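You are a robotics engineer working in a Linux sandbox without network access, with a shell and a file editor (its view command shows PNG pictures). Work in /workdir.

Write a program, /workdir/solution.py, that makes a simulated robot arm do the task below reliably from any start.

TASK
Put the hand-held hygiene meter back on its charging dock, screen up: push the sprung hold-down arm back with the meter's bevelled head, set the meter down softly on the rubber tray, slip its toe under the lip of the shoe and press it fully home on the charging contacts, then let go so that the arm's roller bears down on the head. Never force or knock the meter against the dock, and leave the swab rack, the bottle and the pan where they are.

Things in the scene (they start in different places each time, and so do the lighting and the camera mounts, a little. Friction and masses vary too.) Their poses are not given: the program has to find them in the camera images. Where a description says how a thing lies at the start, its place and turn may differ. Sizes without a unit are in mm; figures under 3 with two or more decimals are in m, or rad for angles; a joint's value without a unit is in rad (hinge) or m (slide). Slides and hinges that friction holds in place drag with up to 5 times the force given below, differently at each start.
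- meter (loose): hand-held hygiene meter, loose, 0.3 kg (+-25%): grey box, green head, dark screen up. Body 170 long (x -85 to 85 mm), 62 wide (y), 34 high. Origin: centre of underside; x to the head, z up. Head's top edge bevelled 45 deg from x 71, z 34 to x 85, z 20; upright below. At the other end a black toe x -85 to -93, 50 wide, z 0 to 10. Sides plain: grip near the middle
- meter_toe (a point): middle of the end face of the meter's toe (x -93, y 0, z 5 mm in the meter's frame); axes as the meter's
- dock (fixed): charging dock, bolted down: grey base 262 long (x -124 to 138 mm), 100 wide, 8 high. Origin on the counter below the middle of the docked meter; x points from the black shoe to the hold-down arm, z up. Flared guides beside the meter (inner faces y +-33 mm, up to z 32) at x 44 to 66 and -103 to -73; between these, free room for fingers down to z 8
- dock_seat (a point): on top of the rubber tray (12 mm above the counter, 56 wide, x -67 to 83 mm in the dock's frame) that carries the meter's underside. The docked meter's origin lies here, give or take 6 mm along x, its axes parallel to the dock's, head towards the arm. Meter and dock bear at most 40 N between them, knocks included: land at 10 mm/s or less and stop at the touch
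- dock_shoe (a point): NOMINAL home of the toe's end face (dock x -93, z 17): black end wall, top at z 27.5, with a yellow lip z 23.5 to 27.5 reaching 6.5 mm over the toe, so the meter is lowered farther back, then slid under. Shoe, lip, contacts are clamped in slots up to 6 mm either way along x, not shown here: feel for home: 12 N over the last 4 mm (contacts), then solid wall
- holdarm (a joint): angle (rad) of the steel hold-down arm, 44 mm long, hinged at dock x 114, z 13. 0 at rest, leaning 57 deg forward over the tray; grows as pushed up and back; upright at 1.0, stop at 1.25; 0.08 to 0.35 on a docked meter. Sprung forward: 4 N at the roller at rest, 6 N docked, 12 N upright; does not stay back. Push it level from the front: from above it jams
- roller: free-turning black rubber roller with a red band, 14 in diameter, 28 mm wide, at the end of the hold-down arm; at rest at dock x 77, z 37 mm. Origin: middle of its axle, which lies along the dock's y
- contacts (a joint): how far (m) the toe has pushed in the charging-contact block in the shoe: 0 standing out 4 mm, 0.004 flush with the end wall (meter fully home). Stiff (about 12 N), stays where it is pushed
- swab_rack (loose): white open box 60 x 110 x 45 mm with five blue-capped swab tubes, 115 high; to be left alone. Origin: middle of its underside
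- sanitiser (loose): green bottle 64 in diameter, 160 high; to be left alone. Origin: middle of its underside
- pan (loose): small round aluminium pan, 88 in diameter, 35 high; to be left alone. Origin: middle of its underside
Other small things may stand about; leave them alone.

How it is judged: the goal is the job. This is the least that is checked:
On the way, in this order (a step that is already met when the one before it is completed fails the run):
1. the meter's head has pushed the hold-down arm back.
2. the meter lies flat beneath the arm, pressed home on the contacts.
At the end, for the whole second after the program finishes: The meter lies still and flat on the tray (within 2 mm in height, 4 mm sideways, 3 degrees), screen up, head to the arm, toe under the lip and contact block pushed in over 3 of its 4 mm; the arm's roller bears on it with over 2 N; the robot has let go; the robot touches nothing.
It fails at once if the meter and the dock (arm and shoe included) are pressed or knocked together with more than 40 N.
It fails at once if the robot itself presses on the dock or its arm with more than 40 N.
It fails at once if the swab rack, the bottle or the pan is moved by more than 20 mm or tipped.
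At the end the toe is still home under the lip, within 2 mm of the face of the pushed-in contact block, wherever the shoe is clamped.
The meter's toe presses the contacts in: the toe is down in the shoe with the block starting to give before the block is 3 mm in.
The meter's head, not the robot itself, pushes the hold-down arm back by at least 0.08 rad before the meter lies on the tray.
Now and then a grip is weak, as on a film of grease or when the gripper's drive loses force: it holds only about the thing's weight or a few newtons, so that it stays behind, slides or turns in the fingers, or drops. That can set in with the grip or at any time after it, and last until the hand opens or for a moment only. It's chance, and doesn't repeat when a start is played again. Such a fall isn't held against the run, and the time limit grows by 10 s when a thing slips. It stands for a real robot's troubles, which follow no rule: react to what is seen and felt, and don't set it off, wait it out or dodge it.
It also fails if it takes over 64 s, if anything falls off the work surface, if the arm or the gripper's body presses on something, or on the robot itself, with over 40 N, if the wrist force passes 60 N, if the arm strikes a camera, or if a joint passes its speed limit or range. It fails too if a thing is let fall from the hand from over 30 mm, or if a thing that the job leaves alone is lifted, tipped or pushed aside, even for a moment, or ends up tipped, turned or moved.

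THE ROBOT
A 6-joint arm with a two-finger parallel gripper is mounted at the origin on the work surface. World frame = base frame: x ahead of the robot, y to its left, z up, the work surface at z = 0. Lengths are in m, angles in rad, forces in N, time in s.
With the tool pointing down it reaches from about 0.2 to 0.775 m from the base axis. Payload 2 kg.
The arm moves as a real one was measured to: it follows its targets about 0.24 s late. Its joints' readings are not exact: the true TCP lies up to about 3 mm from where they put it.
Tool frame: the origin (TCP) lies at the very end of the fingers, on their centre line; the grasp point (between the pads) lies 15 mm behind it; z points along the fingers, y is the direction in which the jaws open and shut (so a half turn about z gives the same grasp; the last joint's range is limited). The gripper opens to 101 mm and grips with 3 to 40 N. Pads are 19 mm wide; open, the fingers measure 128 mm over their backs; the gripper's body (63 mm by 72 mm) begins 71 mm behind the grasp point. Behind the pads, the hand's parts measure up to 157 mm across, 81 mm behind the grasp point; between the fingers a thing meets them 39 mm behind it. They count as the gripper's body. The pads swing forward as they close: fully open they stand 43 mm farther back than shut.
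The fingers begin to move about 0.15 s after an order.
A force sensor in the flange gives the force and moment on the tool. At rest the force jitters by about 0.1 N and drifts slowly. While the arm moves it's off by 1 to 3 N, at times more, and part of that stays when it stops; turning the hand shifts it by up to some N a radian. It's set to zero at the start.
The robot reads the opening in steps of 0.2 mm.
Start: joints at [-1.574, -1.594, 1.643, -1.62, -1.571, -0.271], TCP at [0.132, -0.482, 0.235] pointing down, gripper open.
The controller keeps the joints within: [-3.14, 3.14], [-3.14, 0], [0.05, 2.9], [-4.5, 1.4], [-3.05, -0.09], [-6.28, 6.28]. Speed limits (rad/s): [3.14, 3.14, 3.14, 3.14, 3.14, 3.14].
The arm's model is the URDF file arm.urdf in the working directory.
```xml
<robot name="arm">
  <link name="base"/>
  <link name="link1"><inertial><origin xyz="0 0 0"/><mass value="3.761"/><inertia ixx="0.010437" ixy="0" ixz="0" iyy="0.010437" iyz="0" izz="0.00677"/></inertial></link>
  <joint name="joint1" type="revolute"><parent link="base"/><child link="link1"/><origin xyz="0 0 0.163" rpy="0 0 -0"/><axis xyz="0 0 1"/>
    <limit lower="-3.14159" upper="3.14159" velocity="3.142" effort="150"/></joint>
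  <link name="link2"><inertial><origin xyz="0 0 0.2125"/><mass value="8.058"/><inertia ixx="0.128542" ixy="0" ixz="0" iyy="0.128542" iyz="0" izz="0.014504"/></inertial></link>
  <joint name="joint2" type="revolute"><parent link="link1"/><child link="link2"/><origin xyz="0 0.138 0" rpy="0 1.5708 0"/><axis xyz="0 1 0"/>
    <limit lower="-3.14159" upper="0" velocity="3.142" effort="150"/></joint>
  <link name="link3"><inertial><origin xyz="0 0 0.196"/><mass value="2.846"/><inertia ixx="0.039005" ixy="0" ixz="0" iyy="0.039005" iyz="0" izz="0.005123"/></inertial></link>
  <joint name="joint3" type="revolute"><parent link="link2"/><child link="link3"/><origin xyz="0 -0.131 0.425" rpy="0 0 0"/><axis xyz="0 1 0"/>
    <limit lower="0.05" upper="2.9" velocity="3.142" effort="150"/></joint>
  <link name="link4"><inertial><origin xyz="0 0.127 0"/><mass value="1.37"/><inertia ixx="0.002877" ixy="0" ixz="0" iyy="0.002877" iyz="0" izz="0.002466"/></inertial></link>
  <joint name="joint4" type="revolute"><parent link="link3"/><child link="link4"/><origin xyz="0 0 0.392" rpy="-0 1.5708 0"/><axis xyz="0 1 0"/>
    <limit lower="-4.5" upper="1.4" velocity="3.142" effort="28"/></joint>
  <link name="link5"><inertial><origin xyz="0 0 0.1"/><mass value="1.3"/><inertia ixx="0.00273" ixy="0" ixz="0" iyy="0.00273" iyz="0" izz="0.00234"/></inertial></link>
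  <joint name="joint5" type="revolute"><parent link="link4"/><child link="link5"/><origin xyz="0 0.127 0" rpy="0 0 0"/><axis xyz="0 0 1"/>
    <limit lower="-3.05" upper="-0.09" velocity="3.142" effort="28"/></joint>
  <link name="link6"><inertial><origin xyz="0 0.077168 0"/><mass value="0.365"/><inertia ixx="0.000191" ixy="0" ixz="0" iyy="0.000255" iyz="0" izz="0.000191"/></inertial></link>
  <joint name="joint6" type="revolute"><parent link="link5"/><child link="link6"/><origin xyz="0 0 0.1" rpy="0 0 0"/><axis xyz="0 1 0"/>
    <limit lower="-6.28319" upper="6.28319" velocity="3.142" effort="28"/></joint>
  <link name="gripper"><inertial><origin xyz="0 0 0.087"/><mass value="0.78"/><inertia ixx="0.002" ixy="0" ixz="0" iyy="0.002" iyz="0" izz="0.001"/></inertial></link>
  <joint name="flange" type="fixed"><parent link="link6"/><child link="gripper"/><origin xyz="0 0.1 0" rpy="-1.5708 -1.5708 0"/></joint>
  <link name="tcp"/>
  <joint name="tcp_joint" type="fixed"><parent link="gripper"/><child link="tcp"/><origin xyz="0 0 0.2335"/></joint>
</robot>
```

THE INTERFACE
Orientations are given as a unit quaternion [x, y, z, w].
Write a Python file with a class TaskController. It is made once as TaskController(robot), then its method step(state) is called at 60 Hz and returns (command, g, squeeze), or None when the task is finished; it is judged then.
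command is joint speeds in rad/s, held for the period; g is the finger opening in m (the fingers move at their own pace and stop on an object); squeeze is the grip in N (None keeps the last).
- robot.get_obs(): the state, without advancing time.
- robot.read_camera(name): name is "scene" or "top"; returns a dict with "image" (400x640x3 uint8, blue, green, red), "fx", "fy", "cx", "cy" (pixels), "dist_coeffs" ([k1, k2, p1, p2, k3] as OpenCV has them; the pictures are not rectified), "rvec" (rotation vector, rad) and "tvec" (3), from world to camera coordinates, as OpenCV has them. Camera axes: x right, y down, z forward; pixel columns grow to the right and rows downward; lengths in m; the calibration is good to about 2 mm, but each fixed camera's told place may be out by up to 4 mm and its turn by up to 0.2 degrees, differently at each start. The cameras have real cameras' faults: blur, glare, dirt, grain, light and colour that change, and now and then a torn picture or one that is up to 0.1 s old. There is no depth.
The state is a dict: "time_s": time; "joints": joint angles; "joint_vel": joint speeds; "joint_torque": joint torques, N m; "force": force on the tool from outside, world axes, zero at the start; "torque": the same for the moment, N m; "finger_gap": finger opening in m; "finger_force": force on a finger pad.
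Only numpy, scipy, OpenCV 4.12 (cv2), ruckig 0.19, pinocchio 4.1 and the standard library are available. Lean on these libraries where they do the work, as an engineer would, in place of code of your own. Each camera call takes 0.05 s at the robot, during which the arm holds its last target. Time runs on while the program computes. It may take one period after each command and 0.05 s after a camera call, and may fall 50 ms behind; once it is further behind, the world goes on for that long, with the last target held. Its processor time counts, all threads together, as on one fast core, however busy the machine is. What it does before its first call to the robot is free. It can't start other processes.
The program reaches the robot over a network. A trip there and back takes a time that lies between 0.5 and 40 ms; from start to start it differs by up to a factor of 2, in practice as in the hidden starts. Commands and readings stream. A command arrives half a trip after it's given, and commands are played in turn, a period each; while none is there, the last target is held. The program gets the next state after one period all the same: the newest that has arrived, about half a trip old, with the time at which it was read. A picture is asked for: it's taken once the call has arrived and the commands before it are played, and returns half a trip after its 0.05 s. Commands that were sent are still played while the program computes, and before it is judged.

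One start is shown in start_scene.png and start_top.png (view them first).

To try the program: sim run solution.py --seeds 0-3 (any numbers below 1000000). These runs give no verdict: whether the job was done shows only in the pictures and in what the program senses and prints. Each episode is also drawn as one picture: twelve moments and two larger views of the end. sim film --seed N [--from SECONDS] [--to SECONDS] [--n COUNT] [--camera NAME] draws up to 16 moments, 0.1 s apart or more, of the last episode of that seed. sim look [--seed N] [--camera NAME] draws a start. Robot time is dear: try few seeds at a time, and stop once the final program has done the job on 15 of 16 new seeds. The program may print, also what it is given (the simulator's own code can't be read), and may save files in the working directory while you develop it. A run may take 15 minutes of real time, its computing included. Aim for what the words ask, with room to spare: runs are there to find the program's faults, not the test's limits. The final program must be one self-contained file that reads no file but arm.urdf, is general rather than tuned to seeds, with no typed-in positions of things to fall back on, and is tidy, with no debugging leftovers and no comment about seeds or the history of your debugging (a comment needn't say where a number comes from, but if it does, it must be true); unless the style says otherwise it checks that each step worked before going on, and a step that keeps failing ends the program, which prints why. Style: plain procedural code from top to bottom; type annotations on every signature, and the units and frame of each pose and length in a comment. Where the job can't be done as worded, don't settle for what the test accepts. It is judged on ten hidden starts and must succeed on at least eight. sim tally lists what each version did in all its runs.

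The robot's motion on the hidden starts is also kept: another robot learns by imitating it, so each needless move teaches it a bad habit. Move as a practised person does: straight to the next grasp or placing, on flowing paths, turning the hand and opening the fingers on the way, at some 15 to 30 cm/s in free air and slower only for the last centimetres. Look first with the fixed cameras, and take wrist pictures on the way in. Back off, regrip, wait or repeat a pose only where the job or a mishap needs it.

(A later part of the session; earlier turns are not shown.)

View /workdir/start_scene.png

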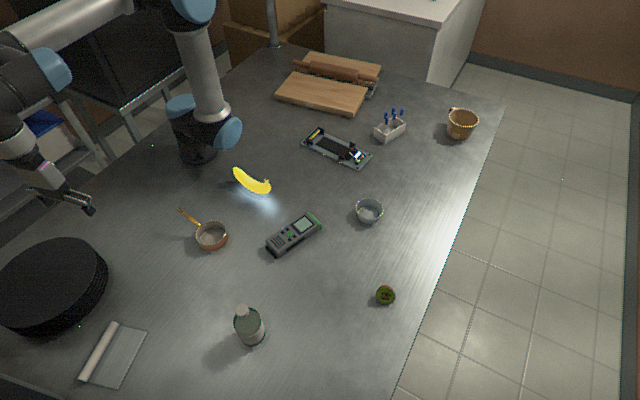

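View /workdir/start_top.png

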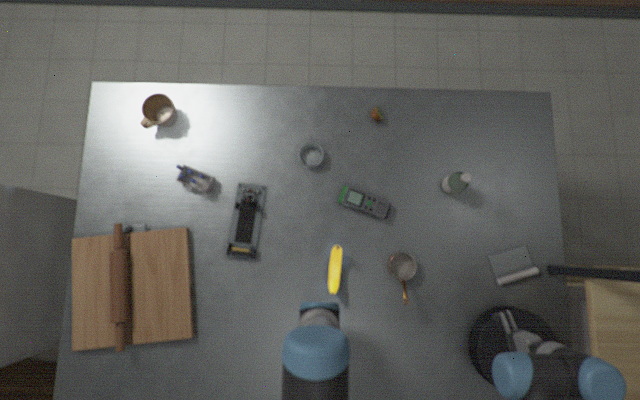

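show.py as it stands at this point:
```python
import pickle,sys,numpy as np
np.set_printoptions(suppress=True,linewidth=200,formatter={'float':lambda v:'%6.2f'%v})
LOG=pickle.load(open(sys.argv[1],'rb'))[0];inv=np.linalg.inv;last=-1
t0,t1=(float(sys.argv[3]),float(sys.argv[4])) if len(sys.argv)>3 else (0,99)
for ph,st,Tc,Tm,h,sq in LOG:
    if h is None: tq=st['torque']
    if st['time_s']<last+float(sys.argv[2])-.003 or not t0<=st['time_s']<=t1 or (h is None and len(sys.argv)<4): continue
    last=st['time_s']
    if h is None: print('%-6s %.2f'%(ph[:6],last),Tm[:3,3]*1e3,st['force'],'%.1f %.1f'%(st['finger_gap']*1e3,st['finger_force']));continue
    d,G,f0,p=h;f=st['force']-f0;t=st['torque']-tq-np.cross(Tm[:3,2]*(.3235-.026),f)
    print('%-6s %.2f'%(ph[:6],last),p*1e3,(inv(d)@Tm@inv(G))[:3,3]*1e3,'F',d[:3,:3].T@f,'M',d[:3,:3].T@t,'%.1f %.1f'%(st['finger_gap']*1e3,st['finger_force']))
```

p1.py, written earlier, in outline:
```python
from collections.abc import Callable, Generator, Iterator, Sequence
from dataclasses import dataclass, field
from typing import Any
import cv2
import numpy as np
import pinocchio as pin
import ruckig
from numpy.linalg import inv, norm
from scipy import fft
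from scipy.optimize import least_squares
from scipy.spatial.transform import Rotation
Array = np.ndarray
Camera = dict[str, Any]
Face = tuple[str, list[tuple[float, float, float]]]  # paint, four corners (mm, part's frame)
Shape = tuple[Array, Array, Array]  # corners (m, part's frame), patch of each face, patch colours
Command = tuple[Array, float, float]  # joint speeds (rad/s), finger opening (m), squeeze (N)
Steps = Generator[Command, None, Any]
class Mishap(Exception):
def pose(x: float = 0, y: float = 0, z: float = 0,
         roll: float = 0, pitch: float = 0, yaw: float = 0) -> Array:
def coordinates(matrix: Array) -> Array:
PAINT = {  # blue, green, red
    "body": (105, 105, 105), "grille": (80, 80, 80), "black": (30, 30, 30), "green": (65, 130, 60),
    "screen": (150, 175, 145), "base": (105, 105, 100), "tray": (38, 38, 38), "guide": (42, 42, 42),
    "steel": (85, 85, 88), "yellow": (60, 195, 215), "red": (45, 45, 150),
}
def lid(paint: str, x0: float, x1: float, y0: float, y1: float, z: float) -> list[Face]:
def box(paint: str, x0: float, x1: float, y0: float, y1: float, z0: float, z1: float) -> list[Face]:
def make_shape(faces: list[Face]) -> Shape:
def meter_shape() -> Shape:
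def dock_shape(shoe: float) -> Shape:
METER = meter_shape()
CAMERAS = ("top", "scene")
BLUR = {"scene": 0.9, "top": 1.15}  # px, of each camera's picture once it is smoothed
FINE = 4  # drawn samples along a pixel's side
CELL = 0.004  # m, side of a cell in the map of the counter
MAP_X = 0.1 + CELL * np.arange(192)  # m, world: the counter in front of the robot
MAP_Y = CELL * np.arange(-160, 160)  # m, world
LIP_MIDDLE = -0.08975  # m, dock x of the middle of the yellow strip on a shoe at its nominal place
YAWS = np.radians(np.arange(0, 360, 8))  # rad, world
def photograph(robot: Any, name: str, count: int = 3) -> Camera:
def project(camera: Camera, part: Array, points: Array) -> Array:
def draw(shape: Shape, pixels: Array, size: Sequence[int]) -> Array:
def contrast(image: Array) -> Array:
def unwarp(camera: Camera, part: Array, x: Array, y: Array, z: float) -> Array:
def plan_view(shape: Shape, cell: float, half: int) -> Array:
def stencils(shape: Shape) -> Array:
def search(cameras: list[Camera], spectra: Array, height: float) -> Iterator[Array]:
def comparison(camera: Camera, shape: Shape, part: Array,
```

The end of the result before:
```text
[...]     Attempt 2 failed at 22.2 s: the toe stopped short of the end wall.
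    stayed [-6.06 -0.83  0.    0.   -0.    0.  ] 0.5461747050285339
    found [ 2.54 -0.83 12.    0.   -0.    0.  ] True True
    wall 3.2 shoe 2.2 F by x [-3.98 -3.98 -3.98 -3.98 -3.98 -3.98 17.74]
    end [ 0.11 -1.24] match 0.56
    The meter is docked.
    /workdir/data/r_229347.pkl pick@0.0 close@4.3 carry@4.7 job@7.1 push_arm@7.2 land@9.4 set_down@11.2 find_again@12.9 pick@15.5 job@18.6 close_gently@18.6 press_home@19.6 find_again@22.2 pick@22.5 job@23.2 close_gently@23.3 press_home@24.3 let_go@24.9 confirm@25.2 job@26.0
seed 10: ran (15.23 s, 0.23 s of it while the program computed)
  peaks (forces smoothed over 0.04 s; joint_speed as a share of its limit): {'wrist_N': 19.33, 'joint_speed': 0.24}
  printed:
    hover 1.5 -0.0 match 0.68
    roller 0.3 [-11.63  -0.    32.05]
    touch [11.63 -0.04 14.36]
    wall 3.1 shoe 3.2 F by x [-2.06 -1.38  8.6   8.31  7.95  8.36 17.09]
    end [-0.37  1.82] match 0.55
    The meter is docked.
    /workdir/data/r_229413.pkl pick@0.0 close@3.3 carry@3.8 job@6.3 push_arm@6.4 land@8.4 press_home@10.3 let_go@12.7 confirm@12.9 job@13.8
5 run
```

```bash
cd /workdir; python show.py data/r_229347.pkl .1 8 13; python show.py data/r_229347.pkl .1 18.6 22.3; cat > t9.py <<'E'
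import pickle,sys
from p1 import *
np.set_printoptions(suppress=True,linewidth=200,precision=2)
SD=stencils(dock_shape(0));U=np.array([1e3]*3+[57.3]*3);ims=[]
for fn in sys.argv[1:]:
    LOG,EX,PICS=pickle.load(open(fn,'rb'));P=[(i,dict(c,image=c['image'].astype(np.float32))) for i,c in PICS]
    dock,shoe,off=find_dock([P[0][1],P[1][1]],SD);i,c=P[2];c=aligned(c,off);T=LOG[i][3];G=[l[4][1] for l in LOG[i-3:i] if l[4]]
    G=[l[4][1] for l in LOG if l[0]=='land'][0];m=T@inv(G)
    seen,match=find_by_screen(c,m,T);print(fn,coordinates(inv(m)@seen)*U,match,fit_meter([c],m,(0,1),hand_outline(T))[1],coordinates(inv(m)@fit_meter([c],m,(0,1),hand_outline(T))[0])*U)
    cell=.002;front = plan_view(METER, cell, 45)[32:59, 54:86];view = unwarp(c, m, cell * np.arange(9 - 12, 41 + 12), cell * np.arange(-13 - 10, 14 + 10), 0.034)
    l=cv2.minMaxLoc(cv2.matchTemplate(contrast(view), contrast(front), cv2.TM_CCOEFF_NORMED))[3];print(l[0]*2-24,l[1]*2-20)
    u=project(c,dock,np.array([0,0,.06])).astype(int);lo=u-(45,35)
    A=cv2.resize(np.clip(c['image'][lo[1]:lo[1]+70,lo[0]:lo[0]+80]*1.2,0,255).astype(np.uint8),None,fx=7,fy=7,interpolation=cv2.INTER_CUBIC);B=A.copy()
    cv2.polylines(B,np.int32((project(c,seen,METER[0][[9,15,16,17,18]])-lo+.5)*7),1,(255,255,0));ims.append(np.vstack([A,B]))
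cv2.imwrite('/tmp/a.png',np.hstack(ims))
E
python t9.py data/r_229347.pkl data/r_229413.pkl data/r_224822.pkl
```

View /tmp/a.png

```text
push_a 8.00 [-17.42  -0.01  32.33] [-20.78   0.16  32.78] F [ -0.43   0.33  -0.25] M [ -0.10  -0.07   0.01] 61.2 44.5
push_a 8.10 [-14.42  -0.00  32.14] [-18.37   0.09  32.19] F [ -0.79  -0.91  -0.12] M [  0.12  -0.19  -0.04] 61.2 44.5
push_a 8.20 [-11.42  -0.00  32.06] [-15.47   0.03  31.94] F [ -1.17  -0.33   0.06] M [ -0.14  -0.31  -0.06] 61.2 44.5
push_a 8.30 [ -8.42  -0.00  32.03] [-12.48  -0.01  31.83] F [ -0.70  -0.60  -0.16] M [ -0.10  -0.13  -0.06] 61.2 44.5
push_a 8.40 [ -5.42  -0.00  32.01] [ -9.47  -0.02  31.79] F [ -0.83  -0.35  -0.15] M [ -0.16  -0.17  -0.07] 61.2 44.5
push_a 8.50 [-10.65  -0.00  32.01] [-15.00  -0.04  31.70] F [-10.44  -0.70   2.65] M [ -0.06  -0.13  -0.13] 61.2 44.6
push_a 8.60 [ -7.65  -0.00  32.01] [-12.98  -0.14  31.35] F [-12.71  -0.07   3.48] M [ -0.36  -0.11  -0.06] 61.2 44.8
push_a 8.70 [ -4.65  -0.00  32.01] [ -9.93  -0.12  31.36] F [-11.95   0.04   2.73] M [ -0.34  -0.11  -0.05] 61.2 44.8
push_a 8.80 [ -1.65  -0.00  32.01] [ -6.89  -0.11  31.36] F [-11.57  -0.26   2.97] M [ -0.24  -0.12  -0.05] 61.2 44.7
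push_a 8.90 [  1.35  -0.00  32.01] [ -3.88  -0.09  31.34] F [-10.26  -0.57   2.30] M [ -0.13   0.22  -0.04] 61.2 44.7
push_a 9.00 [  4.35  -0.00  32.01] [ -0.87  -0.11  31.33] F [-10.38  -0.94   1.00] M [ -0.16   0.09  -0.04] 61.2 44.8
push_a 9.10 [  7.35  -0.00  32.01] [  2.07  -0.15  31.26] F [-10.88  -1.64   0.46] M [ -0.16  -0.06  -0.05] 61.2 44.6
push_a 9.20 [ 10.30  -0.00  32.01] [  4.98  -0.19  31.16] F [-10.55  -2.36   0.11] M [ -0.13   0.16  -0.03] 61.2 44.6
push_a 9.30 [ 11.96  -0.05  32.01] [  7.79  -0.23  31.07] F [-10.60  -2.73  -1.49] M [ -0.13   0.30   0.02] 61.2 45.0
push_a 9.40 [ 12.66  -0.07  32.01] [  9.69  -0.26  30.98] F [-10.83  -2.81  -1.85] M [ -0.15   0.39   0.07] 61.2 45.0
land   9.50 [ 12.73  -0.13  31.29] [ 10.59  -0.30  30.94] F [-11.09  -3.27  -1.63] M [ -0.01   0.39   0.09] 61.2 45.1
land   9.60 [ 12.73  -0.20  30.37] [ 10.91  -0.42  30.55] F [-11.30  -2.98   1.36] M [  0.06   0.26   0.15] 61.2 45.3
land   9.70 [ 12.73  -0.27  29.69] [ 11.12  -0.58  29.94] F [-10.20  -4.07   2.55] M [  0.08   0.21   0.02] 61.2 45.4
land   9.80 [ 12.73  -0.38  29.15] [ 11.22  -0.76  29.35] F [-10.79  -3.89   4.64] M [  0.09   0.12   0.14] 61.2 45.5
land   9.90 [ 12.73  -0.49  28.81] [ 11.28  -0.90  28.88] F [-10.43  -3.82   5.58] M [  0.10   0.25   0.15] 61.2 45.7
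land   10.00 [ 12.73  -0.58  28.46] [ 11.30  -1.00  28.52] F [-10.43  -3.13   4.31] M [ -0.06   0.22   0.15] 61.2 45.6
land   10.10 [ 12.73  -0.70  27.91] [ 11.32  -1.17  28.12] F [ -9.87  -4.27   4.07] M [  0.04   0.21   0.10] 61.2 45.6
land   10.20 [ 12.73  -0.83  27.53] [ 11.36  -1.31  27.71] F [-10.00  -4.02   5.98] M [  0.01   0.32   0.28] 61.2 45.7
land   10.30 [ 12.73  -0.95  27.27] [ 11.41  -1.46  27.36] F [ -9.65  -4.14   5.88] M [  0.05   0.44   0.34] 61.2 45.9
land   10.40 [ 12.73  -1.07  27.05] [ 11.43  -1.58  27.11] F [ -9.13  -4.34   5.63] M [  0.06   0.59   0.38] 61.2 45.8
land   10.50 [ 12.73  -1.19  26.81] [ 11.50  -1.70  26.86] F [ -9.43  -3.76   6.06] M [ -0.06   0.56   0.53] 61.2 45.9
land   10.60 [ 12.73  -1.31  26.58] [ 11.58  -1.83  26.62] F [ -8.17  -4.64   4.80] M [ -0.05   0.74   0.44] 61.2 45.7
land   10.70 [ 12.73  -1.45  26.23] [ 11.61  -1.95  26.35] F [ -8.26  -4.13   5.30] M [ -0.06   0.78   0.55] 61.2 45.8
land   10.80 [ 12.73  -1.58  26.01] [ 11.66  -2.07  26.09] F [ -8.62  -3.82   6.88] M [  0.00   0.80   0.66] 61.2 45.9
land   10.90 [ 12.73  -1.69  25.92] [ 11.71  -2.19  25.90] F [ -8.41  -3.62   7.68] M [  0.02   0.86   0.57] 61.2 45.9
land   11.00 [ 12.73  -1.77  25.94] [ 11.73  -2.25  25.81] F [ -8.74  -2.91   8.71] M [  0.05   0.91   0.61] 61.2 46.0
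land   11.10 [ 12.73  -1.81  26.01] [ 11.74  -2.27  25.80] F [ -8.81  -2.54   8.37] M [  0.06   0.88   0.61] 61.2 46.0
set_do 11.20 [ 12.73  -1.83  26.03] [ 11.74  -2.28  25.82] F [ -8.25  -2.71   7.67] M [  0.11   0.94   0.60] 61.2 46.0
set_do 11.30 [ 12.73  -1.93  25.74] [ 11.84  -2.62  25.83] F [ -7.84  -5.32   4.34] M [ -0.14   0.17  -0.05] 62.0 5.3
set_do 11.40 [ 12.73  -2.12  25.35] [ 11.82  -2.73  25.62] F [ -8.02  -5.12   4.96] M [ -0.07   0.20  -0.02] 62.0 5.5
set_do 11.50 [ 12.73  -2.29  25.03] [ 11.85  -2.90  25.30] F [ -8.14  -4.89   5.53] M [ -0.02   0.11  -0.02] 62.0 5.7
set_do 11.60 [ 12.73  -2.47  24.73] [ 11.88  -3.06  25.00] F [ -8.21  -4.91   5.73] M [  0.06   0.08   0.02] 62.0 5.9
set_do 11.70 [ 12.73  -2.63  24.45] [ 11.90  -3.20  24.71] F [ -8.02  -4.64   5.65] M [  0.05   0.14   0.03] 62.0 6.0
set_do 11.80 [ 12.73  -2.78  24.17] [ 11.93  -3.34  24.44] F [ -7.96  -4.15   5.34] M [ -0.08   0.05   0.04] 62.0 6.0
set_do 11.90 [ 12.73  -2.92  23.90] [ 11.95  -3.46  24.16] F [ -8.10  -4.39   5.73] M [  0.08   0.00   0.05] 62.0 6.3
set_do 12.00 [ 12.73  -3.09  23.58] [ 11.97  -3.63  23.89] F [ -7.36  -4.99   5.35] M [  0.16   0.09  -0.00] 62.0 6.2
set_do 12.10 [ 12.73  -3.25  23.26] [ 11.98  -3.77  23.57] F [ -7.78  -4.46   6.21] M [  0.18   0.06   0.04] 62.0 6.4
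set_do 12.20 [ 12.73  -3.38  22.97] [ 12.00  -3.92  23.28] F [ -7.50  -4.20   5.96] M [  0.07   0.09   0.02] 62.0 6.4
set_do 12.30 [ 12.73  -3.52  22.69] [ 12.00  -4.05  22.99] F [ -6.94  -4.11   5.56] M [ -0.00   0.16   0.05] 62.0 6.3
set_do 12.40 [ 12.73  -3.64  22.43] [ 12.04  -4.20  22.71] F [ -6.68  -4.29   5.70] M [  0.02   0.18  -0.02] 62.0 6.4
set_do 12.50 [ 12.73  -3.77  22.23] [ 12.04  -4.31  22.48] F [ -7.48  -3.92   7.19] M [  0.13   0.10   0.04] 62.0 6.6
set_do 12.60 [ 12.73  -3.88  22.20] [ 12.07  -4.40  22.32] F [ -7.53  -3.66   7.92] M [  0.26   0.17   0.05] 62.2 6.7
set_do 12.70 [ 12.73  -3.96  22.23] [ 12.09  -4.45  22.27] F [ -7.60  -3.34   8.33] M [  0.30   0.14   0.07] 62.2 6.6
set_do 12.80 [ 12.73  -4.03  22.23] [ 12.09  -4.48  22.24] F [ -7.73  -2.77   7.91] M [  0.20   0.04   0.09] 62.2 6.5
set_do 12.90 [ 12.73  -4.08  22.22] [ 12.09  -4.51  22.23] F [ -7.59  -2.56   8.26] M [  0.25   0.09   0.08] 62.2 6.5
find_a 13.00 [589.26 -103.02  18.33] [-10.75  -6.51   3.90] 62.2 6.5
job    18.60 [581.67 -100.13  10.28] [ -3.21  -1.64  -0.47] 86.1 0.0
close_ 18.70 [  8.60   0.00  12.00] [  8.61  -0.02  13.01] F [  0.02  -0.13  -0.36] M [  0.03   0.01   0.01] 86.1 0.0
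close_ 18.80 [  8.60   0.00  12.00] [  8.60  -0.01  12.44] F [ -0.06   0.01   0.36] M [ -0.01  -0.03   0.01] 86.1 0.0
close_ 18.90 [  8.60  -0.14  12.00] [  8.79  -1.16  12.71] F [ -4.13 -16.41  14.91] M [ -0.44  -0.15  -0.18] 75.1 7.1
close_ 19.00 [  8.60  -0.85  12.00] [  9.10  -3.08  13.78] F [ -4.45 -14.89  14.50] M [ -0.51  -0.12  -0.19] 71.5 7.3
close_ 19.10 [  8.60  -1.65  12.00] [  9.26  -3.88  14.00] F [ -4.17 -15.92  15.55] M [ -0.38  -0.26  -0.15] 70.1 7.6
close_ 19.20 [  8.60  -2.48  12.00] [  9.39  -4.69  14.10] F [ -2.84 -15.31  15.70] M [ -0.59  -0.10  -0.12] 68.4 7.6
close_ 19.30 [  8.60  -3.30  12.00] [  9.48  -5.52  14.15] F [ -1.59 -15.74  15.58] M [ -0.41   0.07  -0.11] 66.7 7.6
close_ 19.40 [  8.60  -3.98  12.00] [  9.54  -6.34  14.17] F [ -1.31 -15.53  15.29] M [ -0.46   0.03  -0.09] 65.2 7.6
close_ 19.50 [  8.60  -3.98  12.00] [  9.59  -7.14  14.21] F [ -1.34 -15.92  16.39] M [ -0.41  -0.06  -0.08] 63.5 7.7
close_ 19.60 [  8.60  -3.98  12.00] [  9.64  -7.93  14.59] F [ -4.02 -14.48  21.97] M [ -0.31  -0.08  -0.19] 61.4 35.6
press_ 19.70 [  8.12  -4.58  12.24] [  9.63  -7.97  14.59] F [ -4.19 -12.71  22.98] M [ -0.53  -0.03  -0.25] 61.4 35.7
press_ 19.80 [  7.52  -5.23  12.52] [  9.55  -8.01  14.66] F [  2.17 -12.93  16.29] M [ -0.65  -0.09  -0.30] 61.4 36.8
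press_ 19.90 [  6.92  -5.87  12.56] [  9.40  -8.05  14.73] F [  7.86 -11.98  11.00] M [ -0.54  -0.11  -0.27] 61.4 38.6
press_ 20.00 [  6.32  -6.36  12.56] [  9.06  -8.05  14.74] F [  9.38  -7.94  11.83] M [ -0.66  -0.15  -0.13] 61.4 38.6
press_ 20.10 [  5.72  -6.66  12.56] [  8.66  -8.10  14.74] F [ 10.44  -5.64  12.47] M [ -0.54  -0.14  -0.12] 61.4 38.7
press_ 20.20 [  5.12  -6.83  12.56] [  8.16  -8.16  14.75] F [ 11.22  -4.12  13.08] M [ -0.55  -0.03  -0.11] 61.4 38.7
press_ 20.30 [  4.52  -6.94  12.56] [  7.62  -8.22  14.76] F [ 11.29  -3.39  13.25] M [ -0.56  -0.06  -0.06] 61.4 38.8
press_ 20.40 [  3.92  -7.02  12.56] [  7.05  -8.28  14.77] F [ 11.04  -2.85  13.75] M [ -0.61  -0.15  -0.02] 61.4 38.7
press_ 20.50 [  3.37  -7.10  12.56] [  6.85  -8.30  14.79] F [ 17.91  -4.18   8.93] M [ -0.45  -0.19  -0.07] 61.4 39.5
press_ 20.60 [  3.03  -7.23  12.56] [  6.60  -8.30  14.79] F [ 20.14  -3.80   8.03] M [ -0.46  -0.16  -0.07] 61.4 40.0
press_ 20.70 [  2.73  -7.32  12.56] [  6.27  -8.32  14.79] F [ 21.13  -3.11   8.48] M [ -0.45   0.06  -0.08] 61.4 40.0
press_ 20.80 [  2.43  -7.39  12.56] [  5.99  -8.34  14.79] F [ 21.23  -2.67   8.51] M [ -0.43   0.04  -0.11] 61.4 40.0
press_ 20.90 [  2.13  -7.43  12.56] [  5.72  -8.37  14.80] F [ 21.33  -2.64   9.05] M [ -0.32   0.05  -0.12] 61.4 40.0
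press_ 21.00 [  1.83  -7.46  12.56] [  5.43  -8.37  14.79] F [ 21.49  -2.34   8.88] M [ -0.35   0.07  -0.13] 61.4 40.0
press_ 21.10 [  1.53  -7.48  12.56] [  5.14  -8.39  14.79] F [ 21.49  -2.13   8.74] M [ -0.34   0.05  -0.14] 61.4 40.0
press_ 21.20 [  1.23  -7.48  12.56] [  4.85  -8.39  14.80] F [ 21.51  -1.91   8.43] M [ -0.38   0.05  -0.13] 61.4 40.0
press_ 21.30 [  0.93  -7.48  12.56] [  4.55  -8.40  14.80] F [ 21.44  -1.69   8.59] M [ -0.46   0.03  -0.14] 61.4 40.0
press_ 21.40 [  0.63  -7.48  12.56] [  4.25  -8.39  14.80] F [ 21.37  -1.75   8.95] M [ -0.42   0.00  -0.13] 61.4 40.0
press_ 21.50 [  0.33  -7.48  12.56] [  3.95  -8.39  14.79] F [ 21.43  -1.49   8.63] M [ -0.50   0.02  -0.13] 61.4 40.0
press_ 21.60 [  0.03  -7.48  12.56] [  3.65  -8.39  14.79] F [ 21.47  -1.51   8.34] M [ -0.50   0.03  -0.13] 61.4 40.0
press_ 21.70 [ -0.27  -7.48  12.56] [  3.35  -8.39  14.79] F [ 21.69  -1.54   8.71] M [ -0.49   0.11  -0.14] 61.4 40.0
press_ 21.80 [ -0.57  -7.48  12.56] [  3.05  -8.39  14.79] F [ 21.59  -1.22   8.74] M [ -0.58   0.07  -0.13] 61.4 40.0
press_ 21.90 [ -0.87  -7.48  12.56] [  2.83  -8.39  14.79] F [ 23.47  -1.80   6.84] M [ -0.51   0.06  -0.13] 61.4 40.2
press_ 22.00 [ -1.17  -7.48  12.56] [  2.77  -8.38  14.82] F [ 26.40  -2.22   5.06] M [ -0.53   0.04  -0.12] 61.4 40.9
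press_ 22.10 [ -0.64  -7.51  12.56] [  2.72  -8.38  14.84] F [ 29.27  -2.59   3.30] M [ -0.53   0.03  -0.11] 61.4 41.6
press_ 22.20 [  0.93  -7.53  12.56] [  2.86  -8.32  14.80] F [ 22.33  -0.64   8.98] M [ -0.57   0.04  -0.15] 61.4 42.2
find_a 22.30 [  1.30  -7.53  12.56] [  3.06  -8.31  14.75] F [  7.07   2.91  19.81] M [ -0.61   0.07  -0.12] 61.4 43.3
data/r_229347.pkl [12.61 -6.9   0.   -0.   -0.    0.  ] 0.5922540426254272 0.2793683844618709 [ 0.25  2.67  0.   -0.   -0.    0.  ]
0 -10
data/r_229413.pkl [ 0.48 -0.17  0.    0.    0.    0.  ] 0.6801276206970215 0.6155438294692929 [ 0.47 -0.31  0.    0.    0.    0.  ]
-2 2
data/r_224822.pkl [ 2.41 -3.67  0.   -0.   -0.    0.  ] 0.6698083281517029 0.2430117714795608 [ 2.89 -4.44  0.   -0.   -0.    0.  ]
0 -2
```

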